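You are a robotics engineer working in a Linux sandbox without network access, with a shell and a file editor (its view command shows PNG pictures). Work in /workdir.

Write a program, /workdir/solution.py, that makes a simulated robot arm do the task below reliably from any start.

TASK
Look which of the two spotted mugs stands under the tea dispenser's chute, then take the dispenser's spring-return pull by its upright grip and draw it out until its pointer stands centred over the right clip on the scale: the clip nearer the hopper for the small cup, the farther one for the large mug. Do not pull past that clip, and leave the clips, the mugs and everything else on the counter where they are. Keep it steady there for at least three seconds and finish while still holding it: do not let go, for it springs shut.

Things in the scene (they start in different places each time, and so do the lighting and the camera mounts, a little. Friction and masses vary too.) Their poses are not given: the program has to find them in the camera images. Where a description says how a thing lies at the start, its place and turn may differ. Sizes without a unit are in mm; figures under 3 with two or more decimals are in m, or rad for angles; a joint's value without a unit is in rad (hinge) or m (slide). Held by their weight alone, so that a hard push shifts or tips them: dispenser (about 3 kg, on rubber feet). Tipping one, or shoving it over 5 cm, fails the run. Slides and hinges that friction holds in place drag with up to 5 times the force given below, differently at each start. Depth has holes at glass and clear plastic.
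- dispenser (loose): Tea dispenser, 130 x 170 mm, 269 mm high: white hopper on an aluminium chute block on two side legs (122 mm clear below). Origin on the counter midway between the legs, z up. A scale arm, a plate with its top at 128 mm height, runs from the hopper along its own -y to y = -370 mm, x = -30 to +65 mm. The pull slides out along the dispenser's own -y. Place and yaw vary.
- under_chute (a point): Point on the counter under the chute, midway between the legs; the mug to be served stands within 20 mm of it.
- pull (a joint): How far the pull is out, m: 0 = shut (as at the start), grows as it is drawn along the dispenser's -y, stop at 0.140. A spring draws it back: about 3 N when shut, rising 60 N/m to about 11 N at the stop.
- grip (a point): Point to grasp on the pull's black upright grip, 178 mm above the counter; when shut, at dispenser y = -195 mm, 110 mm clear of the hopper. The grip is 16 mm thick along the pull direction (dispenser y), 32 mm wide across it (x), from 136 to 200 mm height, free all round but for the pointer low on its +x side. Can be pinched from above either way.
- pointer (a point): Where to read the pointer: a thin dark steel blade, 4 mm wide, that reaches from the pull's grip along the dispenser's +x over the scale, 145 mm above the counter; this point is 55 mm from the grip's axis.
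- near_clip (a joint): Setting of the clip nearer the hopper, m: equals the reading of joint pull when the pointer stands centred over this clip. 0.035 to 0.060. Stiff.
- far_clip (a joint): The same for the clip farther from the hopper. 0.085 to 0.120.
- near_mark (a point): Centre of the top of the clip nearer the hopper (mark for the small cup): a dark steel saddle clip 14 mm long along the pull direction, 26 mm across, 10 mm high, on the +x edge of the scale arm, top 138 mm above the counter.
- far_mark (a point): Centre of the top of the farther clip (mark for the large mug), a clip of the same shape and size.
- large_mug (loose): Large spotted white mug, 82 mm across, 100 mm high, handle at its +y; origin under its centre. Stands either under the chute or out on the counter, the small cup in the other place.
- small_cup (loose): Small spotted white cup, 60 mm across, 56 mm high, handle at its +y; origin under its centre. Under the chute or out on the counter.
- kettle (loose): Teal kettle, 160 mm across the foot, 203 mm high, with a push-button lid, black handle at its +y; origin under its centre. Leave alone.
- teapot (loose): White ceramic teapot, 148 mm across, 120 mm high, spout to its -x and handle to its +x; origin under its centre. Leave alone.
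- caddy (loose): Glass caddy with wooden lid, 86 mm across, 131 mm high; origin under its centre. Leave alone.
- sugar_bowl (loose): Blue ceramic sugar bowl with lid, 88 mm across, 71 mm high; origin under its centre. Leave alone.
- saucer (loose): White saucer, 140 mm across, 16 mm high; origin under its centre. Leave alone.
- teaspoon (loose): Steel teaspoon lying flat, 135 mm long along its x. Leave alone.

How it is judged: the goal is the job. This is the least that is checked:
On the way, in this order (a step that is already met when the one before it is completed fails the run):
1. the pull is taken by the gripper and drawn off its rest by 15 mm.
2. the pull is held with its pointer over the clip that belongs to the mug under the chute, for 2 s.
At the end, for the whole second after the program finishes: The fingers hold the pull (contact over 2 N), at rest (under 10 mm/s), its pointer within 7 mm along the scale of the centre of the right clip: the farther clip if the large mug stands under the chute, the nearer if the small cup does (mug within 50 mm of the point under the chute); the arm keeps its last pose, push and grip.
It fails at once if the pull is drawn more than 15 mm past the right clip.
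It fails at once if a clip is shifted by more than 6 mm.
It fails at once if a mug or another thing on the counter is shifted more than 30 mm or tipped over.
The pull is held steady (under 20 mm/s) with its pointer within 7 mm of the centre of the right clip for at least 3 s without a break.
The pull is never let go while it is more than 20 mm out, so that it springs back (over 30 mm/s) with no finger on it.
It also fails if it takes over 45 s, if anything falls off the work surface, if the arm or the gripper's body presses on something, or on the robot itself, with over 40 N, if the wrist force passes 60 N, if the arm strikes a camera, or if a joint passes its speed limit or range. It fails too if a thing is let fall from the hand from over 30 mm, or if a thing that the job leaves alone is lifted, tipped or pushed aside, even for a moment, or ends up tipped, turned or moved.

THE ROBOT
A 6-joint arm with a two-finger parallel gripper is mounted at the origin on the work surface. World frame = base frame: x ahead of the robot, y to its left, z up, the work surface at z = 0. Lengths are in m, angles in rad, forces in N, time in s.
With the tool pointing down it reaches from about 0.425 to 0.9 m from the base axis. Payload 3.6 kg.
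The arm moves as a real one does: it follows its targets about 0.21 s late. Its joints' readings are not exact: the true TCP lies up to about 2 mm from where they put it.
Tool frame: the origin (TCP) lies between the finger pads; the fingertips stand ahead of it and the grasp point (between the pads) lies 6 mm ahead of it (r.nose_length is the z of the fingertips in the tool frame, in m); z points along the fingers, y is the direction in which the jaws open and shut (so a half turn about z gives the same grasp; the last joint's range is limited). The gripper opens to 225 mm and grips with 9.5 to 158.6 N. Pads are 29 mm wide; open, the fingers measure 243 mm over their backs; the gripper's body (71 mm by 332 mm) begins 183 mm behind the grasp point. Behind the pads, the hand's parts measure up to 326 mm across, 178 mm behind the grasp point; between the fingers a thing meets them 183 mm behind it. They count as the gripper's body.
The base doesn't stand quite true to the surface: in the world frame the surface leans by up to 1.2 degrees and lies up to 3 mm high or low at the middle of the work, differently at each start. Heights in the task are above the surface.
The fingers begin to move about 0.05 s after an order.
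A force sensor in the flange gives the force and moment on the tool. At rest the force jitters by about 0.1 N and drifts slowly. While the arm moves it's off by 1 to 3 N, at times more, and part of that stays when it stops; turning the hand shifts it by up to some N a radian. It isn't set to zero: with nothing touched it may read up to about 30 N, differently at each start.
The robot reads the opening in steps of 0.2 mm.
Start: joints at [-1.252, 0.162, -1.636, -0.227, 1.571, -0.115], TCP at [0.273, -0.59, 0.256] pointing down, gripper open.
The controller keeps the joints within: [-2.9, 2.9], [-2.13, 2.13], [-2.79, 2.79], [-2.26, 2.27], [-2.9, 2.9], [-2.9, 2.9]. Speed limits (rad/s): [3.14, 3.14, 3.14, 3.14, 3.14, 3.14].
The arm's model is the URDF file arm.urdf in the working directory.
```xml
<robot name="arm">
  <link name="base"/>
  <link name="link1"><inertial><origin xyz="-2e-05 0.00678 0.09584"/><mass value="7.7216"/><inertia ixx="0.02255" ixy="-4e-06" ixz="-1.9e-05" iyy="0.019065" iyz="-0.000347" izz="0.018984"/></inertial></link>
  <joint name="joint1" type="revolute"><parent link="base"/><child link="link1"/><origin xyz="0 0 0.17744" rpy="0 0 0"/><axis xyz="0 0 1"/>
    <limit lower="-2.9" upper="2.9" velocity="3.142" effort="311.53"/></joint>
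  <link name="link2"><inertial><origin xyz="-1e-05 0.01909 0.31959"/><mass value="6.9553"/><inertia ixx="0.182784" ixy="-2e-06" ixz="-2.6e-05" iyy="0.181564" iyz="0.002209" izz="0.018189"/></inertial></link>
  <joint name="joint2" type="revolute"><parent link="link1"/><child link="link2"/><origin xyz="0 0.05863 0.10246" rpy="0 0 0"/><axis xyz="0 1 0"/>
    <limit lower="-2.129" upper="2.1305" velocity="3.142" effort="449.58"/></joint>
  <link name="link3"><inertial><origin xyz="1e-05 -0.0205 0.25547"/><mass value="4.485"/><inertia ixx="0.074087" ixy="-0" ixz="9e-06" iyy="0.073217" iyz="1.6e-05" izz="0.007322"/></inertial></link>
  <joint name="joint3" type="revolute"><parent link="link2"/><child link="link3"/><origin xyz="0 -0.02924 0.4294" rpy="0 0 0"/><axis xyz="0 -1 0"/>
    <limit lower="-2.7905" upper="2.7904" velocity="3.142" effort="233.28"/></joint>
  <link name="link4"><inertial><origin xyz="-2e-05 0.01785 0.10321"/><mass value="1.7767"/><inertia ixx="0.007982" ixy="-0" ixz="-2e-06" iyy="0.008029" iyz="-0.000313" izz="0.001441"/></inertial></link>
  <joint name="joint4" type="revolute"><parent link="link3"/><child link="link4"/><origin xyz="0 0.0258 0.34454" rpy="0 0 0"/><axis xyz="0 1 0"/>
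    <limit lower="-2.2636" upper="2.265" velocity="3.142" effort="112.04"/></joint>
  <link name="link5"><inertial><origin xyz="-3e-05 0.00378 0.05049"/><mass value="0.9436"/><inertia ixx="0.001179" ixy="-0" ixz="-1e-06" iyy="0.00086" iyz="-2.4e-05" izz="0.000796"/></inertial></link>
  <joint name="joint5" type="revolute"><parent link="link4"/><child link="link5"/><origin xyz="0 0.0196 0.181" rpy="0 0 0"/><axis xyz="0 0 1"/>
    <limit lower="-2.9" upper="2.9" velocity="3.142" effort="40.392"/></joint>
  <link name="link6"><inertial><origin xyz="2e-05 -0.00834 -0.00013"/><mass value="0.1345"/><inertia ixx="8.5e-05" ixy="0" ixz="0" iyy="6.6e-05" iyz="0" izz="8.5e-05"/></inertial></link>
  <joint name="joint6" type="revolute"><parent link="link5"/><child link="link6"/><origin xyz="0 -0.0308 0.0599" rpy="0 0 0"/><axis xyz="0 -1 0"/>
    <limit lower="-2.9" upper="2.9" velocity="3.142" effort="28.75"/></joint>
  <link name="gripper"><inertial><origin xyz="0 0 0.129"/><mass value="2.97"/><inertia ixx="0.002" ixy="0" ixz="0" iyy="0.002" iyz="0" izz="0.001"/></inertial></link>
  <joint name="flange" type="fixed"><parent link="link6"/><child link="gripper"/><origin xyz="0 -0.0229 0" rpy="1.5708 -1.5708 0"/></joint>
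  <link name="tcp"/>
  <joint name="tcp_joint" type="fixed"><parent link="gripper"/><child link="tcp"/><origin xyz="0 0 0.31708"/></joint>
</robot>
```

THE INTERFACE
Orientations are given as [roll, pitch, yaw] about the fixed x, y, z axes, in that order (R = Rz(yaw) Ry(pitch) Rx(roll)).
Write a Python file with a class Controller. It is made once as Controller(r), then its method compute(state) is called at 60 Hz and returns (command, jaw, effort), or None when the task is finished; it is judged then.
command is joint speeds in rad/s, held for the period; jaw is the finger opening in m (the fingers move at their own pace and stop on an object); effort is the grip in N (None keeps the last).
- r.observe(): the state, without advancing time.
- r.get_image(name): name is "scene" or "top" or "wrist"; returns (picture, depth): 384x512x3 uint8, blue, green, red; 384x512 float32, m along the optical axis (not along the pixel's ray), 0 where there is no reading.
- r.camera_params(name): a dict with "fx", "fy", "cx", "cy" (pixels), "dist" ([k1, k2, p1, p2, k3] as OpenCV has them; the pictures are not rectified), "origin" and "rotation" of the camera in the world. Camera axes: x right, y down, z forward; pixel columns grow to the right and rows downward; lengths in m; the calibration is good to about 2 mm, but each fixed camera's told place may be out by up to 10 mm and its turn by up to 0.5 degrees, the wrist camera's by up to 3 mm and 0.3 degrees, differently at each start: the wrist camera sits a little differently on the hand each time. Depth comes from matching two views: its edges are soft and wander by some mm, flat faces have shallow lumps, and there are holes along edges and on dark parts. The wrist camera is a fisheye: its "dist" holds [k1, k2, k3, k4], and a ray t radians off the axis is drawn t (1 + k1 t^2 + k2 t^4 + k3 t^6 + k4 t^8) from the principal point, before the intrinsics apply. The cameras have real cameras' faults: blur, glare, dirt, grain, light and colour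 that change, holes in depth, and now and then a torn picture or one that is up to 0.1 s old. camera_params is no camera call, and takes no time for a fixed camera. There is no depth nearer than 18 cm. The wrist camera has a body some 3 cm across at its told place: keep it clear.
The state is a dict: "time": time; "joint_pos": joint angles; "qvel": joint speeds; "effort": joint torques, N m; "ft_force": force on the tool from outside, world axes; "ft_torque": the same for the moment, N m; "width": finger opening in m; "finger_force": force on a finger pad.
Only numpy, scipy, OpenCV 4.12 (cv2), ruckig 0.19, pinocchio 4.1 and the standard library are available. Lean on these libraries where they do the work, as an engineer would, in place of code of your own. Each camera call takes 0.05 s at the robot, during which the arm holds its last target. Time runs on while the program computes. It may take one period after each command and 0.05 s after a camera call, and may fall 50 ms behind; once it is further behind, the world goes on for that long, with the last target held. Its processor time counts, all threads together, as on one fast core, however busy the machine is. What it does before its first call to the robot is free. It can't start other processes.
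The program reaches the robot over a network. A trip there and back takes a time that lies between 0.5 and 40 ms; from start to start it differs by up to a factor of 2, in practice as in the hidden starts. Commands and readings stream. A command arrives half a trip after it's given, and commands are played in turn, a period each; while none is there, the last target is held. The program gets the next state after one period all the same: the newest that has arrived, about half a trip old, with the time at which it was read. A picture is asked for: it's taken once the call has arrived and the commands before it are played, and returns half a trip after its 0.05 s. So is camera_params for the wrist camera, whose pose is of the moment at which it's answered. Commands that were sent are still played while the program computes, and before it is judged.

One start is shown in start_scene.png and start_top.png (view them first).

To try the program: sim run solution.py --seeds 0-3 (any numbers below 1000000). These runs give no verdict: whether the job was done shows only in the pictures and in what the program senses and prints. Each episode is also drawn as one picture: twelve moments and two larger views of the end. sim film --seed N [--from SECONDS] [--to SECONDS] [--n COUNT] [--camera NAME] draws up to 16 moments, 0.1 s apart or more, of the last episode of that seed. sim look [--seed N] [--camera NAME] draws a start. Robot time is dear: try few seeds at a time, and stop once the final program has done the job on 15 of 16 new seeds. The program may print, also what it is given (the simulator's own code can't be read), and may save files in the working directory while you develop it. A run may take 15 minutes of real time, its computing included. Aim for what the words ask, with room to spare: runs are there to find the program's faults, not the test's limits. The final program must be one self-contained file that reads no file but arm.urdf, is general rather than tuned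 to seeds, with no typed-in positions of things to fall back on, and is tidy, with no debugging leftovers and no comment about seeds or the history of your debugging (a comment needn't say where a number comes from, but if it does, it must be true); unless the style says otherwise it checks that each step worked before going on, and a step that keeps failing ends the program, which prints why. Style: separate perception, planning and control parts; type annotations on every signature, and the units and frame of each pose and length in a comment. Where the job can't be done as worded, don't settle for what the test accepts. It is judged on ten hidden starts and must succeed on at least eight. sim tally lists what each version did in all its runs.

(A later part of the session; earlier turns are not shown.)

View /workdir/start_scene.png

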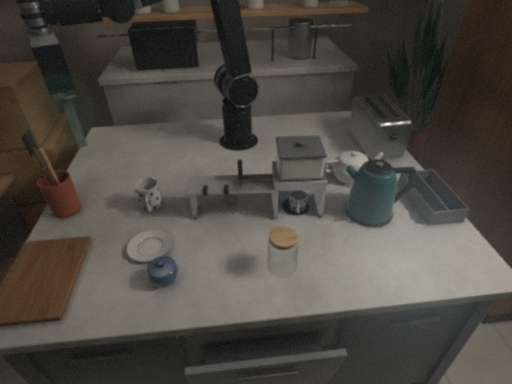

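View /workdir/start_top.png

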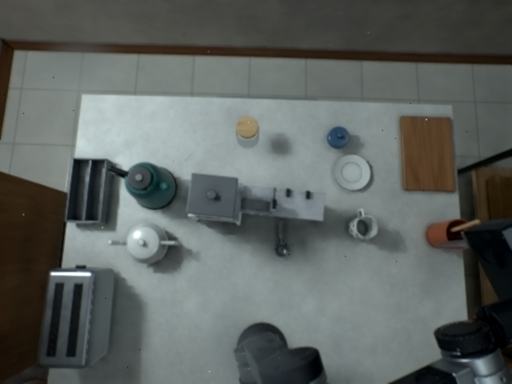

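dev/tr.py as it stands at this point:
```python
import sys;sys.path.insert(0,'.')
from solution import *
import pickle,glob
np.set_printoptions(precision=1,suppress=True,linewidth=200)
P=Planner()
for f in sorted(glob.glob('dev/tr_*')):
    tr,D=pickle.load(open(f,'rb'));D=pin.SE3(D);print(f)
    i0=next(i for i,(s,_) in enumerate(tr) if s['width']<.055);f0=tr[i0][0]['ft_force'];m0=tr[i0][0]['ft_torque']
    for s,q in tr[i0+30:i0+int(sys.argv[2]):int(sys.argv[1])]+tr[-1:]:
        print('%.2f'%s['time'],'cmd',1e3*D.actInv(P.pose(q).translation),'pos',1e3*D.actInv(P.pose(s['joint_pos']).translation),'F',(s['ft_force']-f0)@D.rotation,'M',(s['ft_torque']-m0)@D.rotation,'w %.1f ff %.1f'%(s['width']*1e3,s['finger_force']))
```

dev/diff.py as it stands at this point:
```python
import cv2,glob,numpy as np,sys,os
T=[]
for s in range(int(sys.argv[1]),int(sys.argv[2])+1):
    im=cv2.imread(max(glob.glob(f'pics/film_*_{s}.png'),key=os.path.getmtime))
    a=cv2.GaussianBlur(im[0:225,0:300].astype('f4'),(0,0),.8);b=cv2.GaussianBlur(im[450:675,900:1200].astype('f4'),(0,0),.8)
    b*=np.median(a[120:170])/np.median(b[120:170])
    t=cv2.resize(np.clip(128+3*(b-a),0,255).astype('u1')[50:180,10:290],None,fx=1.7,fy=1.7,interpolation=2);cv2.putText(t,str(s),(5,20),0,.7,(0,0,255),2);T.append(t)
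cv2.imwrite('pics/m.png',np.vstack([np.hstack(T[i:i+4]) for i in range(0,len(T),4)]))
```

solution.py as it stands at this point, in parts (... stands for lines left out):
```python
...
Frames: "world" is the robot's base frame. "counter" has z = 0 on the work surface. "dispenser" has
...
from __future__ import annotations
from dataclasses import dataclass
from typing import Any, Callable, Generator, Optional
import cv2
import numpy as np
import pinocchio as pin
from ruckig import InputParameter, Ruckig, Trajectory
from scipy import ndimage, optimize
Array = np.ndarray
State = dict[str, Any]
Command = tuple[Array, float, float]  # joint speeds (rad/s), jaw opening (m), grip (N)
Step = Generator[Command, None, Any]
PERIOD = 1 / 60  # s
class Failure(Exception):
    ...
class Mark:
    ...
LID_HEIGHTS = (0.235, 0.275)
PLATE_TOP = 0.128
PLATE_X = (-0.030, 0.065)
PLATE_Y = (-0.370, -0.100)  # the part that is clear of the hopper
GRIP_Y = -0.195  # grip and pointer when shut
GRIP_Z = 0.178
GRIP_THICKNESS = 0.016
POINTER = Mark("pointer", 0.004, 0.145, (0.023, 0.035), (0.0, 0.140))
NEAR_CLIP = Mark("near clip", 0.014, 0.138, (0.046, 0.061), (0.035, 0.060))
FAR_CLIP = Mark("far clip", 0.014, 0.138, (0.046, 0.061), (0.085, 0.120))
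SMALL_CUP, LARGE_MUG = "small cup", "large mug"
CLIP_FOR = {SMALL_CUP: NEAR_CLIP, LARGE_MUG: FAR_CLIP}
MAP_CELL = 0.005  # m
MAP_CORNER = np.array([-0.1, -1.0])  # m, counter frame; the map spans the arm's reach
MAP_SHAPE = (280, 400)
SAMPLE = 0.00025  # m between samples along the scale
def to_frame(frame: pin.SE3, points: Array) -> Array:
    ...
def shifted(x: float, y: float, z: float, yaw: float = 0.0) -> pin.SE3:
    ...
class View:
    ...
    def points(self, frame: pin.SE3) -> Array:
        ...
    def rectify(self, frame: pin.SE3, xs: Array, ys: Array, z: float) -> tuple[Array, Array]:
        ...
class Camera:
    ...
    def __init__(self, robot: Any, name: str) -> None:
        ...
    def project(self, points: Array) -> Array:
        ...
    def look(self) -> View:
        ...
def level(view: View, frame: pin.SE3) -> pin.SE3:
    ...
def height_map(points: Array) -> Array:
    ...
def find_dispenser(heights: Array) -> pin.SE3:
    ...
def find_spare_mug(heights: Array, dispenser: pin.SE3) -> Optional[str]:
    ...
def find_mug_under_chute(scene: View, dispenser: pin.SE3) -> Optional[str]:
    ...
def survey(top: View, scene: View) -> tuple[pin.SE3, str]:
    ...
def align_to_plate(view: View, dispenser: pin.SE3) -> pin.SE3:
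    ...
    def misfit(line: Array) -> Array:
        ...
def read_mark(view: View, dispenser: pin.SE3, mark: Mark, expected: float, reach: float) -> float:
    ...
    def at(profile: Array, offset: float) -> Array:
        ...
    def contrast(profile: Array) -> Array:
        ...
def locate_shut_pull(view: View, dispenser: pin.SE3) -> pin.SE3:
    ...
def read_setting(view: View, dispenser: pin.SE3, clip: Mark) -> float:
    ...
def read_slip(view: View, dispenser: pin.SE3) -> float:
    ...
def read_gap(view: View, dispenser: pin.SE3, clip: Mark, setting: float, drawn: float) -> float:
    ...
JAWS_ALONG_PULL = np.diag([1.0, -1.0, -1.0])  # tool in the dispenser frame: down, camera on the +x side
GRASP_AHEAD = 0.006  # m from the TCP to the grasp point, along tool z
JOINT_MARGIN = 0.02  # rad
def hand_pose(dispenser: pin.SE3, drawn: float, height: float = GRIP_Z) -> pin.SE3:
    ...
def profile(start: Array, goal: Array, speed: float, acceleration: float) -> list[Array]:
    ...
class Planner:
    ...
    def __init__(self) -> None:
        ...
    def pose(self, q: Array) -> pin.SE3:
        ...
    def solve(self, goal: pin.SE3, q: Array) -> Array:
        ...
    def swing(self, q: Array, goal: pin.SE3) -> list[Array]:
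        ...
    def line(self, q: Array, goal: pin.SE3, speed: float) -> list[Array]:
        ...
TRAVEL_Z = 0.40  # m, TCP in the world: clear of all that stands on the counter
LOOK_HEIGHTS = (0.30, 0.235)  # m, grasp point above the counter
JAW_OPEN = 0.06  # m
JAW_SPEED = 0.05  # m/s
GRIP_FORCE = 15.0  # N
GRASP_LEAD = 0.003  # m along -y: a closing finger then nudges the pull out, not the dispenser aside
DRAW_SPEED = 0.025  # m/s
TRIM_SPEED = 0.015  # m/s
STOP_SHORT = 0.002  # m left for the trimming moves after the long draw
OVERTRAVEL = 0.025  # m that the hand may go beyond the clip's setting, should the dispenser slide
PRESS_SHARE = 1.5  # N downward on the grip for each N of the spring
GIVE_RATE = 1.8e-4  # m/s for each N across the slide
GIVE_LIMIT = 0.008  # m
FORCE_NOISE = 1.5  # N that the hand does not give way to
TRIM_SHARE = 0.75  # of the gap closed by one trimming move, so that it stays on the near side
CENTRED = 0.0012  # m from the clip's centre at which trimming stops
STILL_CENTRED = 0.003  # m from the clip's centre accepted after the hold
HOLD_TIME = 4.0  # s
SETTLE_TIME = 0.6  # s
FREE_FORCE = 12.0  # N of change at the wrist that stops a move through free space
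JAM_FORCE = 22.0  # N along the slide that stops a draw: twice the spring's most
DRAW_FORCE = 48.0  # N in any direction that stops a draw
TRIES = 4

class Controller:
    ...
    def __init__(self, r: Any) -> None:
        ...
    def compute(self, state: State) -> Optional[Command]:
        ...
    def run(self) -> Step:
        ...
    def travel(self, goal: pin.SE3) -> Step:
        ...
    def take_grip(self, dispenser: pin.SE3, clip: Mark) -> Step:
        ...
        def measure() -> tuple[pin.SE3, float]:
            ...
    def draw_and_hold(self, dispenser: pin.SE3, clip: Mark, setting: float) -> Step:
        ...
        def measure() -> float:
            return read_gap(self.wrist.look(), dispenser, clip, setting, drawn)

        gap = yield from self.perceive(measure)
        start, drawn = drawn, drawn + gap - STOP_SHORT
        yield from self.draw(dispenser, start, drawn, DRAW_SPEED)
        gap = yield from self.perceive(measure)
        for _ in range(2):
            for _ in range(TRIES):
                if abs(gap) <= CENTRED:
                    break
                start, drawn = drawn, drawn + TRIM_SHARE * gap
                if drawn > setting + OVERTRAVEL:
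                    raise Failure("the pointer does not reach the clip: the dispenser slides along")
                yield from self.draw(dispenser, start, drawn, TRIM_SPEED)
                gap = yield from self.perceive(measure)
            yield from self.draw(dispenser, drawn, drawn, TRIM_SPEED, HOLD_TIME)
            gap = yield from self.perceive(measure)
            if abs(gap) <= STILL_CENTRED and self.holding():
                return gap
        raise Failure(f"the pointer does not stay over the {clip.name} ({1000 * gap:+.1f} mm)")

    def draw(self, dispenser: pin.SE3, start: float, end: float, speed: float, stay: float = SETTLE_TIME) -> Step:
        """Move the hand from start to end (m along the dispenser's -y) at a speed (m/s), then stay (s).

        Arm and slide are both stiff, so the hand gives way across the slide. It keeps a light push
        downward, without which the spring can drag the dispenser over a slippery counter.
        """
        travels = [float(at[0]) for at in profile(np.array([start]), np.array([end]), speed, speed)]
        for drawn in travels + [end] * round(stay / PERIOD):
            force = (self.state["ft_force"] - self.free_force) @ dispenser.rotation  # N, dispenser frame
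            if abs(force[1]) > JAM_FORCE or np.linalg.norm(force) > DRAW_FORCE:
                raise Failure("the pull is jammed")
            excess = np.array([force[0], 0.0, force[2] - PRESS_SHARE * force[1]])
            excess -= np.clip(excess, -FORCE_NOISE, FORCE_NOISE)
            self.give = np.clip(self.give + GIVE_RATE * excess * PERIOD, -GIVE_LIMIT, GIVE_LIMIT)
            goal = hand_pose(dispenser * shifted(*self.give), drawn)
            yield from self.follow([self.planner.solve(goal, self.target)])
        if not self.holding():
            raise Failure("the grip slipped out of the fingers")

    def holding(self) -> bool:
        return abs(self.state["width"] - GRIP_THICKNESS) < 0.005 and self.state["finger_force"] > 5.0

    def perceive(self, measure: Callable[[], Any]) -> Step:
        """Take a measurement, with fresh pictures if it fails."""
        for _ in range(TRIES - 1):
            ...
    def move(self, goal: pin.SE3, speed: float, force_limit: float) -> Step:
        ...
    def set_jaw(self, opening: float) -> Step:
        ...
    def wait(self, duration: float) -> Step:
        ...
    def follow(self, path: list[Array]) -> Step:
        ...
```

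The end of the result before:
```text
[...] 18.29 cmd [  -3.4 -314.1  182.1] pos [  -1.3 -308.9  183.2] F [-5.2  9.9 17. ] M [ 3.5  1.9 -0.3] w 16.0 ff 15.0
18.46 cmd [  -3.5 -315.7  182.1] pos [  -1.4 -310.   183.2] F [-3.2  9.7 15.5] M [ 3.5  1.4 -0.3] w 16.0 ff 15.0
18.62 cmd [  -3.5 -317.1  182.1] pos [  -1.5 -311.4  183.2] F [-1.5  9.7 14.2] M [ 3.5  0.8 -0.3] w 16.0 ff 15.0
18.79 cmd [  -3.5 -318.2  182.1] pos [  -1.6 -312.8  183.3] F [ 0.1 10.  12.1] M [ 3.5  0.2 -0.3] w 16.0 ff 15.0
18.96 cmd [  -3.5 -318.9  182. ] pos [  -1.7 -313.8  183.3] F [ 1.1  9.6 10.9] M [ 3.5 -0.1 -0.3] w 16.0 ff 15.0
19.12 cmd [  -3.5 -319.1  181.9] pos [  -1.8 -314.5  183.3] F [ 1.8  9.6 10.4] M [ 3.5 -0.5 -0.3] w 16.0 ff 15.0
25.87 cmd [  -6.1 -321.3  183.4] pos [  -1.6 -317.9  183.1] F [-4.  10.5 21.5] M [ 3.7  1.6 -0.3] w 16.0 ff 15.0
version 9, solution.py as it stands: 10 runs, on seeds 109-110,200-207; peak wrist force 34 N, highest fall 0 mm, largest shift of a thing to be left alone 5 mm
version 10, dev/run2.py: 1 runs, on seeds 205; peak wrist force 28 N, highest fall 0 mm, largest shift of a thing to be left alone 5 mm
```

```bash
cd /workdir; python - <<'E'
s=open('solution.py').read()
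def rep(a,b):
    global s
    assert s.count(a)==1,a
    s=s.replace(a,b)
old=s[s.index("    def draw(self"):s.index("    def holding")]
rep(old,'''    def draw(self, dispenser: pin.SE3, start: float, end: float, speed: float) -> Step:
        """Move the hand from start to end (m along the dispenser's -y) at up to a speed (m/s).

        Arm and slide are both stiff, so the hand gives way across the slide. It keeps a push downward,
        without which the spring can drag the dispenser over a slippery counter, and it slows down
        whenever that push is off, as happens where a joint turns round and sticks.
        """
        travels = np.concatenate([[start], *profile(np.array([start]), np.array([end]), speed, speed)])
        progress, pace = 0.0, 1.0  # samples of the move that are done, and samples done in a period
        while progress < len(travels) + SETTLE_TIME / PERIOD:
            force = (self.state["ft_force"] - self.free_force) @ dispenser.rotation  # N, dispenser frame
            if abs(force[1]) > JAM_FORCE or np.linalg.norm(force) > DRAW_FORCE:
                raise Failure("the pull is jammed")
            excess = np.array([force[0], 0.0, force[2] - PRESS_SHARE * force[1]])
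            excess -= np.clip(excess, -FORCE_NOISE, FORCE_NOISE)
            self.give = np.clip(self.give + GIVE_RATE * excess * PERIOD, -GIVE_LIMIT, GIVE_LIMIT)
            pace += PACE_SMOOTHING * (np.interp(np.linalg.norm(excess), SLOWING_FORCES, PACES) - pace)
            progress += pace if progress < len(travels) else 1.0
            drawn = np.interp(progress, np.arange(len(travels)), travels)
            goal = hand_pose(dispenser * shifted(*self.give), drawn)
            yield from self.follow([self.planner.solve(goal, self.target)])
        if not self.holding():
            raise Failure("the grip slipped out of the fingers")

''')
rep("yield from self.draw(dispenser, drawn, drawn, TRIM_SPEED, HOLD_TIME)","yield from self.wait(HOLD_TIME)")
rep("PRESS_SHARE = 1.5","PRESS_SHARE = 1.8")
rep("FORCE_NOISE = 1.5  # N that the hand does not give way to\n","""FORCE_NOISE = 1.5  # N that the hand does not give way to
SLOWING_FORCES = (3.0, 7.0)  # N of unwanted force across the slide, between which the draw slows down
PACES = (1.0, 0.25)  # share of the draw's speed at those forces
PACE_SMOOTHING = 0.2  # share of a change of pace that is made in one period
""")
open('solution.py','w').write(s)
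E
mv dev/r_* dev/tr_* dev/old; cat solution.py dev/wrap.py > dev/run2.py; sim run dev/run2.py --seeds 205,109; python dev/tr.py 20 900; sim tally | tail -2
```

```text
seed 205: ran (28.43 s, 0.25 s of it while the program computed)
  peaks (forces smoothed over 0.04 s; joint_speed as a share of its limit): {'wrist_N': 27.77, 'joint_speed': 0.32}
  printed:
    The large mug stands under the chute: drawing to the far clip.
    drawn 3.0 gap 114.75 slip -2.0
    drawn 115.7 gap 1.50 slip -1.5
    drawn 116.9 gap 0.88 slip -1.5
    drawn 116.9 gap 0.88 slip -1.5
    Holding at 117.0 mm, pointer +0.9 mm short of the clip's centre.
seed 109: ran (26.11 s, 0.2 s of it while the program computed)
  peaks (forces smoothed over 0.04 s; joint_speed as a share of its limit): {'wrist_N': 30.85, 'joint_speed': 0.32}
  printed:
    The large mug stands under the chute: drawing to the far clip.
    drawn 3.0 gap 103.50 slip -0.5
    drawn 104.5 gap 5.00 slip -1.0
    drawn 108.2 gap 0.75 slip -0.5
    drawn 108.2 gap 0.75 slip 0.5
    Holding at 110.2 mm, pointer +0.7 mm short of the clip's centre.
seed 109 drawn, picture: /workdir/pics/film_53_109.png
seed 205 drawn, picture: /workdir/pics/film_53_205.png
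2 run
dev/tr_1799218117461.pkl
10.19 cmd [   0. -198.  184.] pos [   0.4 -197.9  184.5] F [ 0.2  0.1 -0.2] M [ 0. -0. -0.] w 29.9 ff 0.0
10.53 cmd [   0. -198.  184.] pos [   0.3 -197.1  184.5] F [ 2.   3.3 -2.9] M [ 1.1 -0.7  0.1] w 16.0 ff 15.0
10.86 cmd [   0. -198.  184.] pos [   0.3 -197.1  184.5] F [ 1.8  3.5 -3.3] M [ 1.1 -0.6  0.1] w 16.0 ff 15.0
11.40 cmd [   0.  -198.   183.7] pos [   0.3 -197.1  184.5] F [ 2.2  3.1 -3.2] M [ 1.1 -0.7  0.1] w 16.0 ff 15.0
11.73 cmd [   0.  -198.4  183.4] pos [   0.4 -197.   184.4] F [-2.2  2.8  3.8] M [1.  1.  0.1] w 16.0 ff 15.0
12.07 cmd [  -0.1 -201.   183.4] pos [   0.6 -197.8  184.3] F [-6.5  3.1 11.4] M [1.3 2.5 0.1] w 16.0 ff 15.0
12.40 cmd [  -0.7 -202.6  184. ] pos [   1.  -200.   184.2] F [-11.9   3.7  23.6] M [1.4 4.3 0.1] w 16.0 ff 15.0
12.73 cmd [  -1.4 -203.9  184.9] pos [   1.2 -201.4  184.1] F [-14.    3.8  25.5] M [1.4 4.8 0.1] w 16.0 ff 15.0
13.07 cmd [  -2.1 -205.4  185.8] pos [   1.  -202.8  184.2] F [-10.1   3.9  17.3] M [1.4 3.3 0.1] w 16.0 ff 15.0
13.40 cmd [  -2.4 -209.6  185.9] pos [   0.7 -204.7  184.3] F [-2.6  4.5  6.4] M [1.5 0.6 0.1] w 16.0 ff 15.0
13.73 cmd [  -2.4 -217.8  185.8] pos [   0.6 -210.8  184.2] F [-0.7  4.3  5.3] M [1.6 0.1 0.1] w 16.0 ff 15.0
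14.07 cmd [  -2.4 -226.   185.7] pos [   0.5 -218.9  184.1] F [-1.4  4.9  6.5] M [1.8 0.1 0. ] w 16.0 ff 15.0
14.40 cmd [  -2.4 -234.3  185.6] pos [   0.5 -227.2  184.1] F [-1.4  4.6  7.8] M [2.  0.2 0. ] w 16.0 ff 15.0
14.73 cmd [  -2.4 -242.7  185.5] pos [   0.4 -235.6  184. ] F [-1.2  6.1  8.3] M [2.2 0.3 0. ] w 16.0 ff 15.0
15.07 cmd [  -2.5 -251.   185.4] pos [   0.4 -244.   183.9] F [-0.5  6.7  9.1] M [2.4 0.3 0. ] w 16.0 ff 15.0
15.40 cmd [  -2.5 -259.3  185.3] pos [   0.3 -252.4  183.9] F [-1.   7.5 10.3] M [2.6 0.4 0. ] w 16.0 ff 15.0
15.73 cmd [  -2.5 -267.6  185.2] pos [   0.3 -260.8  183.8] F [-1.5  7.8 11.3] M [2.8 0.5 0. ] w 16.0 ff 15.0
16.07 cmd [  -2.5 -275.9  185.1] pos [   0.2 -269.1  183.7] F [-2.3  7.2 12.4] M [2.9 0.5 0. ] w 16.0 ff 15.0
16.40 cmd [  -2.6 -284.3  184.9] pos [   0.2 -277.1  183.7] F [-2.4  8.5 13.1] M [3.1 0.5 0. ] w 16.0 ff 15.0
16.73 cmd [  -2.6 -291.9  184.8] pos [   0.1 -285.3  183.6] F [-1.1  9.5 14.7] M [3.3 0.4 0. ] w 16.0 ff 15.0
17.07 cmd [  -2.7 -297.   184.7] pos [   0.  -292.1  183.5] F [-1.9  9.2 14.9] M [ 3.4  0.4 -0. ] w 16.0 ff 15.0
17.40 cmd [  -2.7 -299.3  184.7] pos [   0.  -296.3  183.5] F [-1.7  9.3 15.7] M [3.4 0.4 0. ] w 16.0 ff 15.0
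17.73 cmd [  -2.7 -299.5  184.6] pos [  -0.  -297.9  183.5] F [-1.5  9.8 15.7] M [3.5 0.3 0. ] w 16.0 ff 15.0
18.07 cmd [  -2.7 -299.5  184.6] pos [  -0.  -298.   183.5] F [-1.1  9.6 16.2] M [3.5 0.2 0. ] w 16.0 ff 15.0
18.61 cmd [  -2.7 -299.5  184.6] pos [  -0.  -298.   183.5] F [-1.2  9.7 16.6] M [3.5 0.2 0. ] w 16.0 ff 15.0
18.94 cmd [  -2.7 -300.6  184.5] pos [  -0.  -298.2  183.4] F [-1.5 10.  16.9] M [ 3.5  0.3 -0. ] w 16.0 ff 15.0
19.27 cmd [  -2.7 -302.5  184.5] pos [  -0.  -299.8  183.4] F [-1.3  9.7 19. ] M [ 3.5  0.6 -0. ] w 16.0 ff 15.0
19.61 cmd [  -2.8 -303.2  184.5] pos [   0.  -301.4  183.4] F [-3.  10.  20.6] M [3.5 1.  0. ] w 16.0 ff 15.0
19.94 cmd [  -2.9 -303.2  184.5] pos [  -0.1 -301.8  183.4] F [-0.4 10.2 16. ] M [ 3.5 -0.1  0. ] w 16.0 ff 15.0
20.27 cmd [  -2.9 -303.2  184.4] pos [  -0.2 -301.8  183.4] F [ 0.8 10.3 16.2] M [ 3.5 -0.5  0. ] w 16.0 ff 15.0
20.82 cmd [  -2.9 -303.2  184.4] pos [  -0.2 -301.8  183.4] F [ 0.9 10.2 16.7] M [ 3.5 -0.6  0. ] w 16.0 ff 15.0
21.15 cmd [  -2.9 -303.2  184.4] pos [  -0.2 -301.8  183.4] F [ 0.7 10.4 17.1] M [ 3.5 -0.6  0. ] w 16.0 ff 15.0
21.48 cmd [  -2.9 -303.2  184.4] pos [  -0.2 -301.8  183.4] F [ 0.9 10.2 16.9] M [ 3.5 -0.6  0. ] w 16.0 ff 15.0
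21.82 cmd [  -2.9 -303.2  184.4] pos [  -0.2 -301.8  183.4] F [ 0.7 10.7 17. ] M [ 3.5 -0.6  0. ] w 16.0 ff 15.0
22.15 cmd [  -2.9 -303.2  184.4] pos [  -0.2 -301.8  183.4] F [ 0.9 10.3 16.9] M [ 3.5 -0.6  0. ] w 16.0 ff 15.0
22.48 cmd [  -2.9 -303.2  184.4] pos [  -0.2 -301.8  183.4] F [ 0.6 10.5 16.4] M [ 3.5 -0.6  0. ] w 16.0 ff 15.0
22.82 cmd [  -2.9 -303.2  184.4] pos [  -0.2 -301.8  183.4] F [ 0.8 10.1 16.9] M [ 3.5 -0.6  0. ] w 16.0 ff 15.0
23.15 cmd [  -2.9 -303.2  184.4] pos [  -0.2 -301.8  183.4] F [ 1.  10.3 17.2] M [ 3.5 -0.6  0. ] w 16.0 ff 15.0
23.48 cmd [  -2.9 -303.2  184.4] pos [  -0.2 -301.8  183.4] F [ 0.8 10.3 16.8] M [ 3.5 -0.6  0. ] w 16.0 ff 15.0
23.82 cmd [  -2.9 -303.2  184.4] pos [  -0.2 -301.8  183.4] F [ 0.6 10.5 16.6] M [ 3.5 -0.6  0. ] w 16.0 ff 15.0
24.15 cmd [  -2.9 -303.2  184.4] pos [  -0.2 -301.8  183.4] F [ 0.7 10.3 16.8] M [ 3.5 -0.6  0. ] w 16.0 ff 15.0
24.48 cmd [  -2.9 -303.2  184.4] pos [  -0.2 -301.8  183.4] F [ 0.4 10.5 17. ] M [ 3.5 -0.6  0. ] w 16.0 ff 15.0
24.53 cmd [  -2.9 -303.2  184.4] pos [  -0.2 -301.8  183.4] F [ 0.7 10.4 16.9] M [ 3.5 -0.6  0. ] w 16.0 ff 15.0
dev/tr_1799218119568.pkl
10.04 cmd [   0. -198.  184.] pos [   0.4 -198.   184.5] F [0.2 0.1 0. ] M [-0. -0. -0.] w 29.9 ff 0.0
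10.38 cmd [   0. -198.  184.] pos [   0.4 -197.9  184.5] F [-0.1  3.4 -0.1] M [ 1.1  0.1 -0.2] w 16.0 ff 15.0
10.71 cmd [   0. -198.  184.] pos [   0.3 -197.9  184.5] F [-0.1  2.9 -0.4] M [ 1.1  0.1 -0.2] w 16.0 ff 15.0
11.24 cmd [  -0.  -198.   183.8] pos [   0.3 -197.9  184.5] F [ 0.1  3.3 -0.5] M [ 1.1  0.1 -0.2] w 16.0 ff 15.0
11.57 cmd [  -0.  -198.6  183.5] pos [   0.5 -197.9  184.4] F [-2.5  3.6  4.6] M [ 1.2  1.2 -0.2] w 16.0 ff 15.0
11.91 cmd [  -0.3 -201.1  183.5] pos [   0.6 -199.3  184.4] F [-6.5  3.5 11.1] M [ 1.3  2.5 -0.1] w 16.0 ff 15.0
12.24 cmd [  -0.7 -202.7  183.8] pos [   0.8 -201.7  184.3] F [-9.7  3.  18.4] M [ 1.4  3.5 -0.1] w 16.0 ff 15.0
12.57 cmd [  -1.2 -204.1  184.5] pos [   0.8 -203.2  184.2] F [-10.1   3.7  20. ] M [ 1.4  3.8 -0.2] w 16.0 ff 15.0
12.91 cmd [  -1.8 -205.6  185.1] pos [   0.9 -204.6  184.2] F [-11.7   4.   20.8] M [ 1.5  4.4 -0.2] w 16.0 ff 15.0
13.24 cmd [  -2.3 -207.3  185.8] pos [   0.9 -206.2  184.2] F [-7.8  3.5 18.6] M [ 1.4  2.7 -0.2] w 16.0 ff 15.0
13.57 cmd [  -2.5 -211.9  186. ] pos [   0.5 -208.3  184.2] F [-2.4  4.7  9.7] M [ 1.5  0.6 -0.2] w 16.0 ff 15.0
13.91 cmd [  -2.5 -220.2  186. ] pos [   0.4 -214.6  184.2] F [-1.2  4.   8.6] M [ 1.6  0.3 -0.2] w 16.0 ff 15.0
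14.24 cmd [  -2.5 -228.5  186. ] pos [   0.3 -222.8  184.2] F [-1.7  5.1  8.1] M [ 1.8  0.4 -0.2] w 16.0 ff 15.0
14.57 cmd [  -2.6 -236.8  186. ] pos [   0.2 -231.1  184.1] F [-1.4  4.7  8.8] M [ 2.   0.5 -0.2] w 16.0 ff 15.0
14.91 cmd [  -2.6 -245.2  185.9] pos [   0.1 -239.5  184.1] F [-2.   5.6 10. ] M [ 2.2  0.6 -0.2] w 16.0 ff 15.0
15.24 cmd [  -2.7 -253.5  185.8] pos [   0.  -247.9  184. ] F [-1.3  6.5  9.6] M [ 2.4  0.5 -0.2] w 16.0 ff 15.0
15.57 cmd [  -2.7 -261.8  185.7] pos [  -0.1 -256.2  183.9] F [-2.8  7.8 10.2] M [ 2.5  0.6 -0.2] w 16.0 ff 15.0
15.91 cmd [  -2.8 -269.8  185.6] pos [  -0.2 -264.4  183.9] F [-0.7  7.6 10.1] M [ 2.7  0.3 -0.2] w 16.0 ff 15.0
16.24 cmd [  -2.8 -276.   185.3] pos [  -0.4 -272.   183.9] F [0.7 7.9 7.5] M [ 2.8 -0.6 -0.2] w 16.0 ff 15.0
16.57 cmd [  -2.7 -279.   184.8] pos [  -0.6 -277.1  183.9] F [3.5 7.9 5.6] M [ 2.9 -1.4 -0.2] w 16.0 ff 15.0
16.91 cmd [  -2.6 -281.1  184.3] pos [  -0.7 -279.7  183.8] F [5.1 7.8 4.5] M [ 2.9 -1.9 -0.2] w 16.0 ff 15.0
17.24 cmd [  -2.4 -283.2  183.8] pos [  -0.8 -281.8  183.8] F [3.9 8.4 8.1] M [ 3.  -1.6 -0.2] w 16.0 ff 15.0
17.57 cmd [  -2.3 -285.2  183.3] pos [  -0.7 -283.9  183.8] F [3.3 9.  8.2] M [ 3.1 -1.  -0.2] w 16.0 ff 15.0
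17.91 cmd [  -2.3 -287.4  182.9] pos [  -0.7 -286.   183.8] F [2.1 8.9 9.2] M [ 3.1 -0.6 -0.2] w 16.0 ff 15.0
18.24 cmd [  -2.3 -290.3  182.5] pos [  -0.7 -288.3  183.7] F [1.3 8.9 9. ] M [ 3.2 -0.3 -0.2] w 16.0 ff 15.0
18.57 cmd [  -2.3 -292.9  182.1] pos [  -0.8 -291.1  183.7] F [1.2 8.8 8.5] M [ 3.3 -0.2 -0.2] w 16.0 ff 15.0
18.91 cmd [  -2.3 -295.6  181.7] pos [  -0.8 -293.8  183.7] F [1.3 9.  8.6] M [ 3.4 -0.2 -0.2] w 16.0 ff 15.0
19.24 cmd [  -2.3 -299.1  181.4] pos [  -0.7 -296.4  183.6] F [-2.4  9.2 15.4] M [ 3.5  1.2 -0.1] w 16.0 ff 15.0
19.57 cmd [  -2.4 -305.5  181.4] pos [  -0.8 -301.3  183.6] F [-3.2  9.1 19.4] M [ 3.6  1.3 -0.1] w 16.0 ff 15.0
19.91 cmd [  -2.5 -309.5  181.4] pos [  -0.9 -306.9  183.5] F [-0.7 10.1 23.3] M [ 3.7  0.4 -0.2] w 16.0 ff 15.0
20.24 cmd [  -2.5 -310.7  181.6] pos [  -1.1 -309.8  183.4] F [ 0.9 10.2 24.7] M [ 3.7 -0.  -0.2] w 16.0 ff 15.0
20.57 cmd [  -2.5 -310.7  181.8] pos [  -1.1 -310.4  183.4] F [ 1.6 10.5 24.9] M [ 3.7 -0.3 -0.2] w 16.0 ff 15.0
20.91 cmd [  -2.5 -310.7  182. ] pos [  -1.1 -310.5  183.4] F [ 1.9 10.3 24.4] M [ 3.7 -0.3 -0.2] w 16.0 ff 15.0
21.45 cmd [  -2.5 -311.   182.2] pos [  -1.1 -310.5  183.4] F [ 1.4 10.3 24.7] M [ 3.7 -0.3 -0.2] w 16.0 ff 15.0
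21.78 cmd [  -2.5 -311.7  182.4] pos [  -1.1 -310.9  183.4] F [ 2.1 10.  24.1] M [ 3.7 -0.5 -0.2] w 16.0 ff 15.0
22.12 cmd [  -2.4 -311.9  182.6] pos [  -1.2 -311.5  183.4] F [ 3.6  9.5 23.5] M [ 3.7 -0.9 -0.2] w 16.0 ff 15.0
22.45 cmd [  -2.3 -311.9  182.7] pos [  -1.2 -311.5  183.4] F [ 3.9  9.7 23.2] M [ 3.7 -0.9 -0.2] w 16.0 ff 15.0
22.99 cmd [  -2.2 -311.9  182.8] pos [  -1.2 -311.5  183.4] F [ 3.8  9.8 23.5] M [ 3.7 -1.  -0.2] w 16.0 ff 15.0
23.32 cmd [  -2.2 -311.9  182.8] pos [  -1.2 -311.5  183.4] F [ 3.7 10.2 23.2] M [ 3.7 -0.9 -0.2] w 16.0 ff 15.0
23.66 cmd [  -2.2 -311.9  182.8] pos [  -1.2 -311.5  183.4] F [ 3.6 10.  23.3] M [ 3.7 -1.  -0.2] w 16.0 ff 15.0
23.99 cmd [  -2.2 -311.9  182.8] pos [  -1.2 -311.5  183.4] F [ 3.5 10.1 23.2] M [ 3.7 -0.9 -0.2] w 16.0 ff 15.0
24.32 cmd [  -2.2 -311.9  182.8] pos [  -1.2 -311.5  183.4] F [ 3.6  9.8 23.2] M [ 3.7 -0.9 -0.2] w 16.0 ff 15.0
24.66 cmd [  -2.2 -311.9  182.8] pos [  -1.2 -311.5  183.4] F [ 3.6  9.9 23.2] M [ 3.7 -1.  -0.2] w 16.0 ff 15.0
24.99 cmd [  -2.2 -311.9  182.8] pos [  -1.2 -311.5  183.4] F [ 3.5 10.2 23.2] M [ 3.7 -0.9 -0.2] w 16.0 ff 15.0
26.86 cmd [  -2.2 -311.9  182.8] pos [  -1.2 -311.5  183.4] F [ 3.9  9.6 23.3] M [ 3.7 -1.  -0.2] w 16.0 ff 15.0
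version 11, dev/run2.py: 2 runs, on seeds 109,205; peak wrist force 31 N, highest fall 0 mm, largest shift of a thing to be left alone 0 mm
The program as it stands hasn't run.
```

```bash
cd /workdir; sim run solution.py --seeds 300-307 | grep -v -e drawn -e printed; sim tally | tail -1
```

```text
seed 300: ran (25.52 s, 0.18 s of it while the program computed)
  peaks (forces smoothed over 0.04 s; joint_speed as a share of its limit): {'wrist_N': 27.16, 'joint_speed': 0.32}
    The small cup stands under the chute: drawing to the near clip.
    Holding at 57.0 mm, pointer +0.4 mm short of the clip's centre.
seed 301: ran (23.03 s, 0.17 s of it while the program computed)
  peaks (forces smoothed over 0.04 s; joint_speed as a share of its limit): {'wrist_N': 26.27, 'joint_speed': 0.32}
    The small cup stands under the chute: drawing to the near clip.
    Holding at 50.5 mm, pointer +0.6 mm short of the clip's centre.
seed 302: ran (25.75 s, 0.23 s of it while the program computed)
  peaks (forces smoothed over 0.04 s; joint_speed as a share of its limit): {'wrist_N': 22.64, 'joint_speed': 0.32}
    The large mug stands under the chute: drawing to the far clip.
    Holding at 99.5 mm, pointer -0.4 mm short of the clip's centre.
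seed 303: ran (23.71 s, 0.13 s of it while the program computed)
  peaks (forces smoothed over 0.04 s; joint_speed as a share of its limit): {'wrist_N': 21.82, 'joint_speed': 0.32}
    The small cup stands under the chute: drawing to the near clip.
    Holding at 48.2 mm, pointer +1.1 mm short of the clip's centre.
seed 304: ran (29.77 s, 0.07 s of it while the program computed)
  peaks (forces smoothed over 0.04 s; joint_speed as a share of its limit): {'wrist_N': 28.44, 'joint_speed': 0.32}
    The large mug stands under the chute: drawing to the far clip.
    Holding at 102.5 mm, pointer +0.4 mm short of the clip's centre.
seed 305: ran (24.09 s, 0.23 s of it while the program computed)
  peaks (forces smoothed over 0.04 s; joint_speed as a share of its limit): {'wrist_N': 18.71, 'joint_speed': 0.32}
    The small cup stands under the chute: drawing to the near clip.
    Holding at 35.0 mm, pointer +0.3 mm short of the clip's centre.
seed 306: ran (26.74 s, 0.12 s of it while the program computed)
  peaks (forces smoothed over 0.04 s; joint_speed as a share of its limit): {'wrist_N': 24.68, 'joint_speed': 0.32}
    The small cup stands under the chute: drawing to the near clip.
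    Holding at 38.2 mm, pointer +0.5 mm short of the clip's centre.
seed 307: ran (24.31 s, 0.18 s of it while the program computed)
  peaks (forces smoothed over 0.04 s; joint_speed as a share of its limit): {'wrist_N': 25.61, 'joint_speed': 0.32}
    The small cup stands under the chute: drawing to the near clip.
    Holding at 38.2 mm, pointer +0.8 mm short of the clip's centre.
8 run
version 12, solution.py as it stands: 8 runs, on seeds 300-307; peak wrist force 28 N, highest fall 0 mm, largest shift of a thing to be left alone 0 mm
```

```bash
cd /workdir; sim run solution.py --seeds 308-315 | grep -v -e drawn -e printed; sim tally | tail -1; python - <<'E'
import cv2,glob,numpy as np
for k,rng in enumerate((range(300,308),range(308,316))):
    T=[]
    for s in rng:
        im=cv2.imread(sorted(glob.glob(f'pics/film_*_{s}.png'))[-1])
        a=cv2.resize(im[40:170,30:290],(390,195));b=cv2.resize(im[490:620,930:1190],(390,195))
        w=cv2.resize(im[815:960,230:480],(672,390))
        t=np.hstack([np.vstack([a,b]),w[:,40:500]]);cv2.putText(t,str(s),(400,30),0,1,(0,0,255),2);T.append(t)
    cv2.imwrite(f'pics/end{k}.png',np.vstack([np.hstack(T[i:i+2]) for i in range(0,8,2)]))
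E
grep -n -i -e seed -e pickle -e debug solution.py; awk 'length>120' solution.py
```

View /workdir/pics/end0.png

View /workdir/pics/end1.png

```text
seed 308: ran (27.21 s, 0.12 s of it while the program computed)
  peaks (forces smoothed over 0.04 s; joint_speed as a share of its limit): {'wrist_N': 21.81, 'joint_speed': 0.32}
    The large mug stands under the chute: drawing to the far clip.
    Holding at 100.0 mm, pointer +0.5 mm short of the clip's centre.
seed 309: ran (26.34 s, 0.12 s of it while the program computed)
  peaks (forces smoothed over 0.04 s; joint_speed as a share of its limit): {'wrist_N': 25.37, 'joint_speed': 0.31}
    The large mug stands under the chute: drawing to the far clip.
    Holding at 90.0 mm, pointer +0.4 mm short of the clip's centre.
seed 310: ran (27.52 s, 0.12 s of it while the program computed)
  peaks (forces smoothed over 0.04 s; joint_speed as a share of its limit): {'wrist_N': 22.41, 'joint_speed': 0.32}
    The large mug stands under the chute: drawing to the far clip.
    Holding at 103.7 mm, pointer +0.6 mm short of the clip's centre.
seed 311: ran (26.67 s, 0.23 s of it while the program computed)
  peaks (forces smoothed over 0.04 s; joint_speed as a share of its limit): {'wrist_N': 25.23, 'joint_speed': 0.32}
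    The large mug stands under the chute: drawing to the far clip.
    Holding at 93.0 mm, pointer +0.6 mm short of the clip's centre.
seed 312: ran (23.07 s, 0.13 s of it while the program computed)
  peaks (forces smoothed over 0.04 s; joint_speed as a share of its limit): {'wrist_N': 28.04, 'joint_speed': 0.32}
    The small cup stands under the chute: drawing to the near clip.
    Holding at 42.5 mm, pointer +0.8 mm short of the clip's centre.
seed 313: ran (23.39 s, 0.12 s of it while the program computed)
  peaks (forces smoothed over 0.04 s; joint_speed as a share of its limit): {'wrist_N': 24.57, 'joint_speed': 0.32}
    The small cup stands under the chute: drawing to the near clip.
    Holding at 57.5 mm, pointer +1.1 mm short of the clip's centre.
seed 314: ran (29.06 s, 0.12 s of it while the program computed)
  peaks (forces smoothed over 0.04 s; joint_speed as a share of its limit): {'wrist_N': 24.09, 'joint_speed': 0.32}
    The large mug stands under the chute: drawing to the far clip.
    Holding at 104.2 mm, pointer +0.8 mm short of the clip's centre.
seed 315: ran (27.94 s, 0.17 s of it while the program computed)
  peaks (forces smoothed over 0.04 s; joint_speed as a share of its limit): {'wrist_N': 25.07, 'joint_speed': 0.32}
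    The large mug stands under the chute: drawing to the far clip.
    Holding at 121.0 mm, pointer +0.3 mm short of the clip's centre.
8 run
version 12, solution.py as it stands: 16 runs, on seeds 300-315; peak wrist force 28 N, highest fall 0 mm, largest shift of a thing to be left alone 1 mm
```

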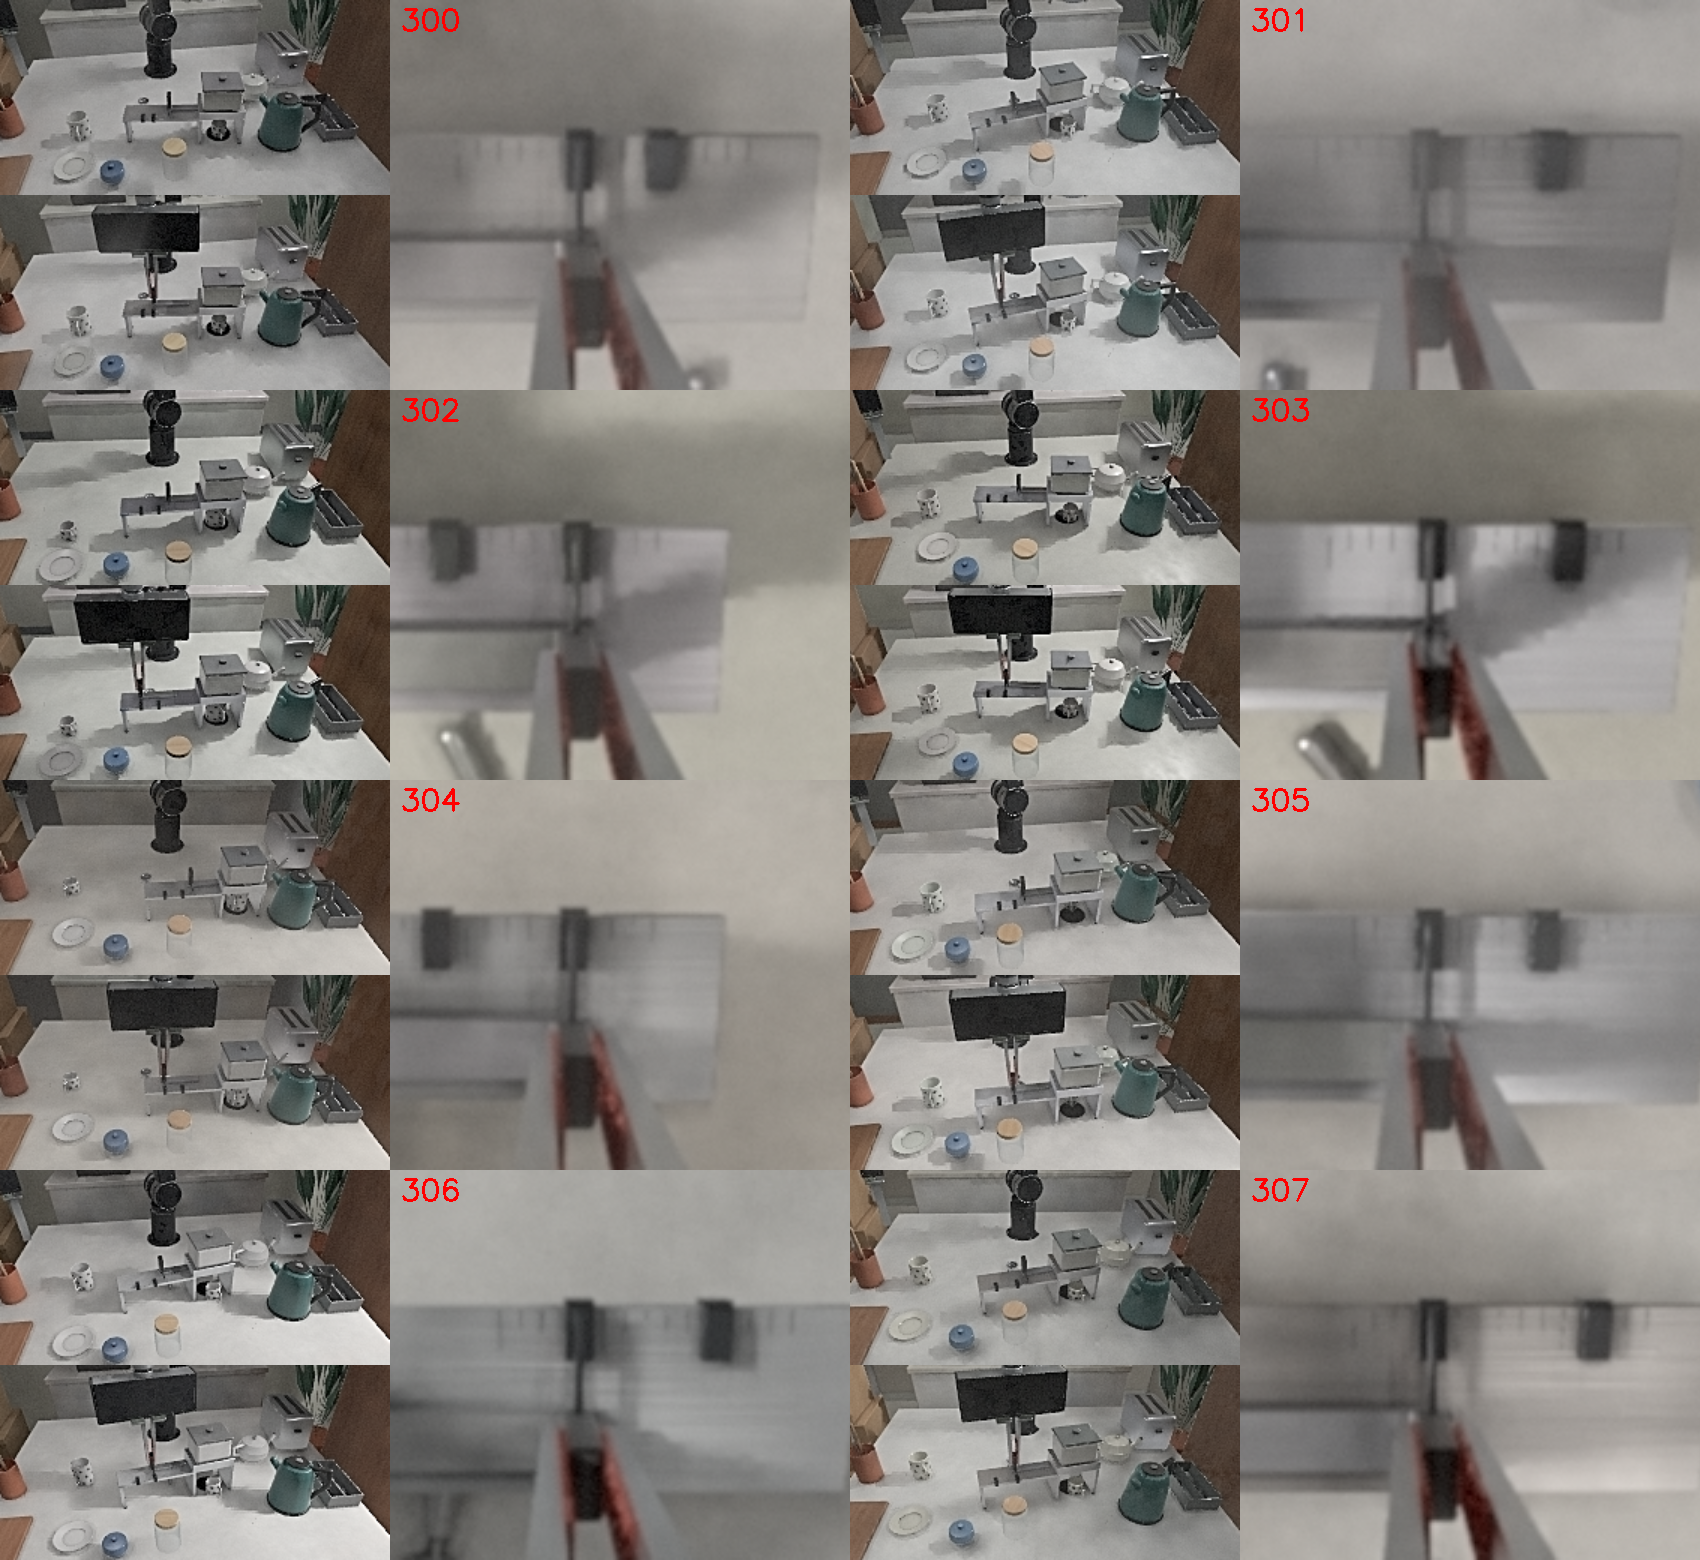

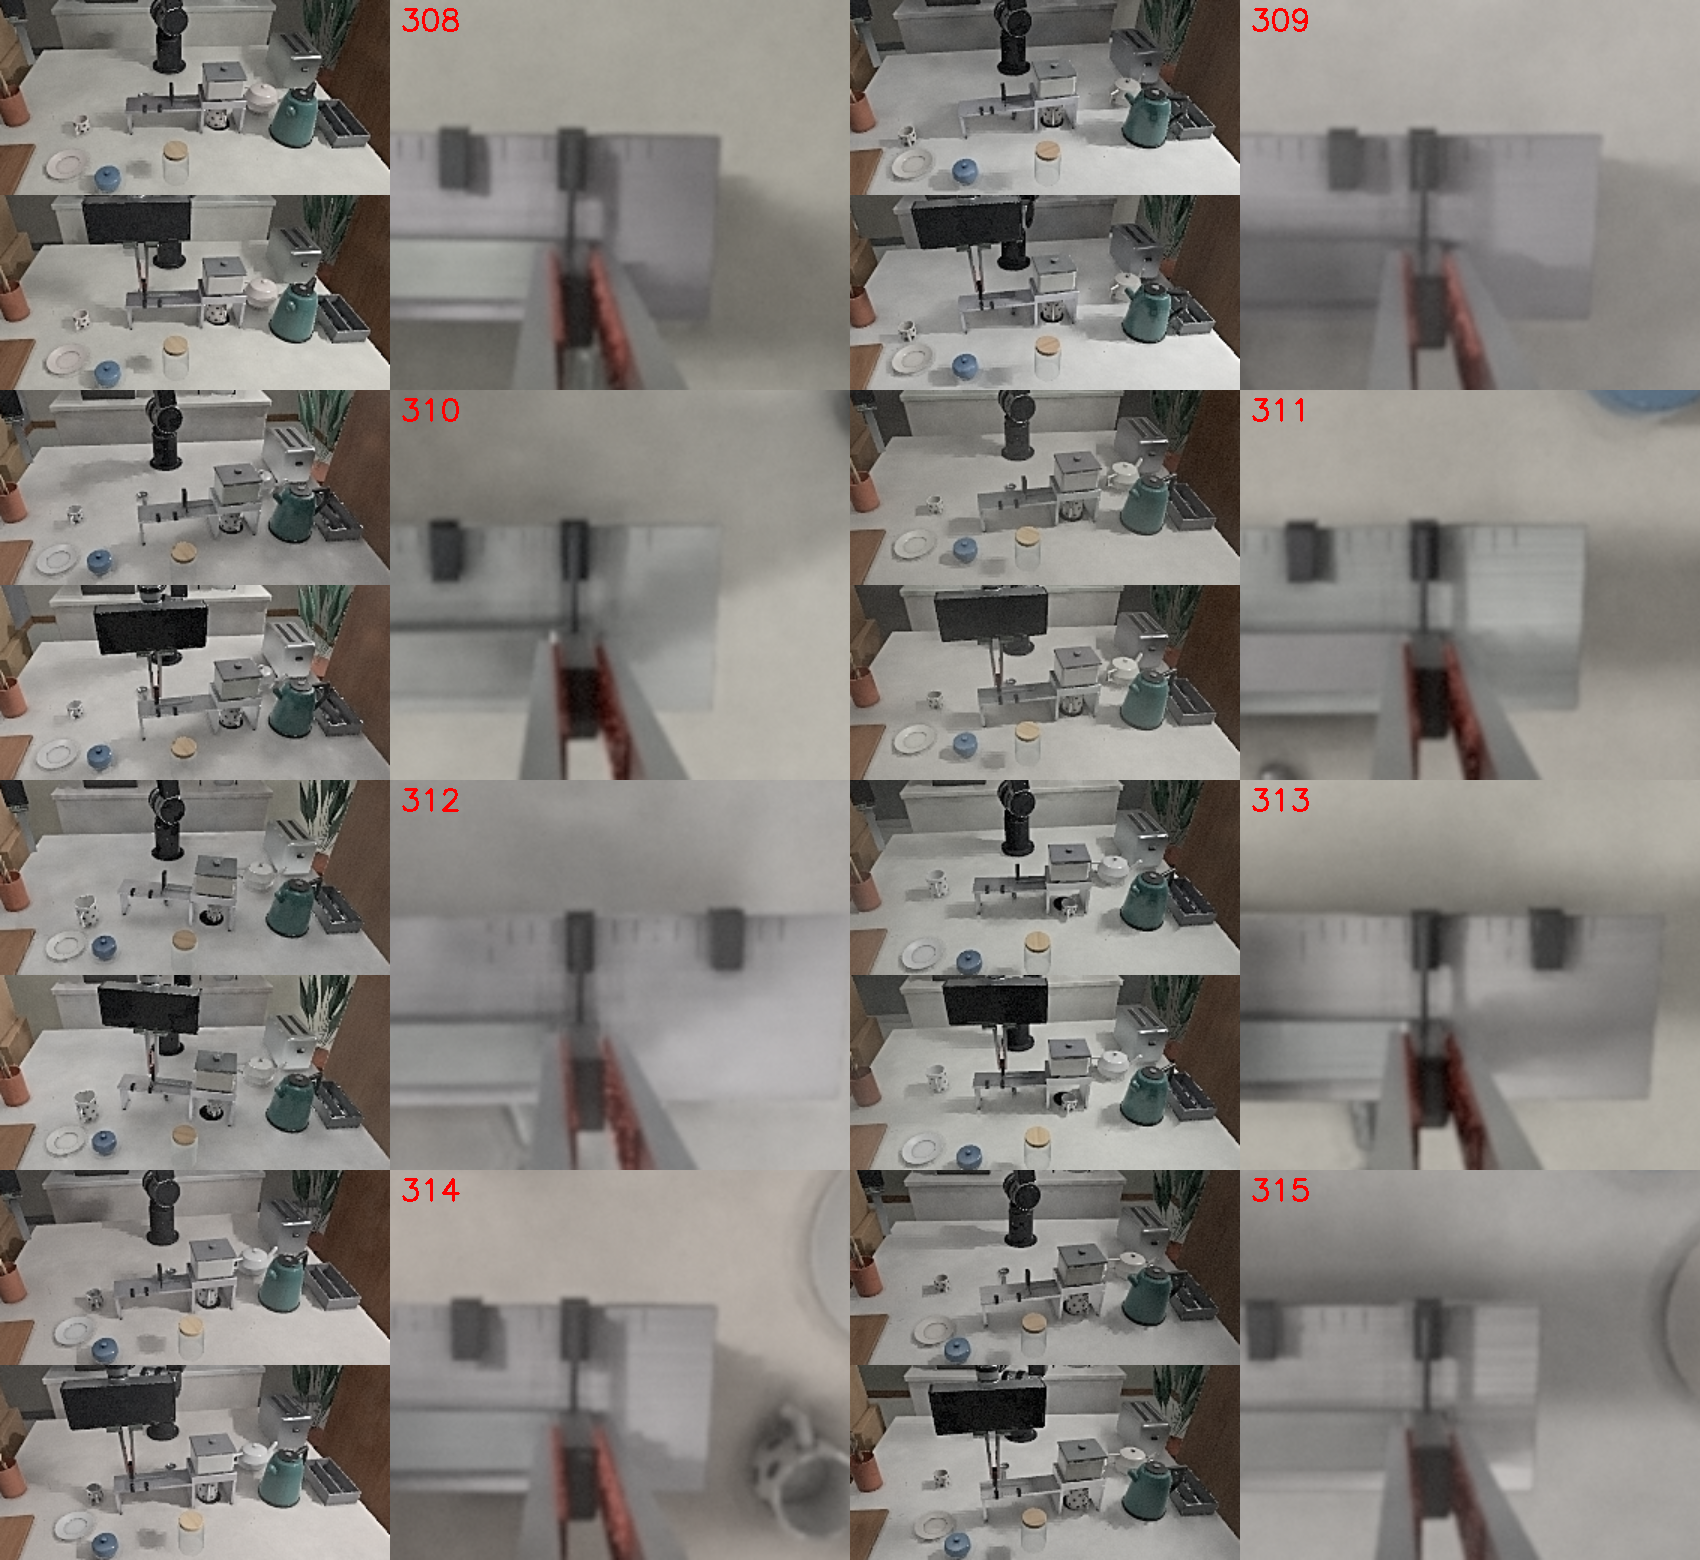

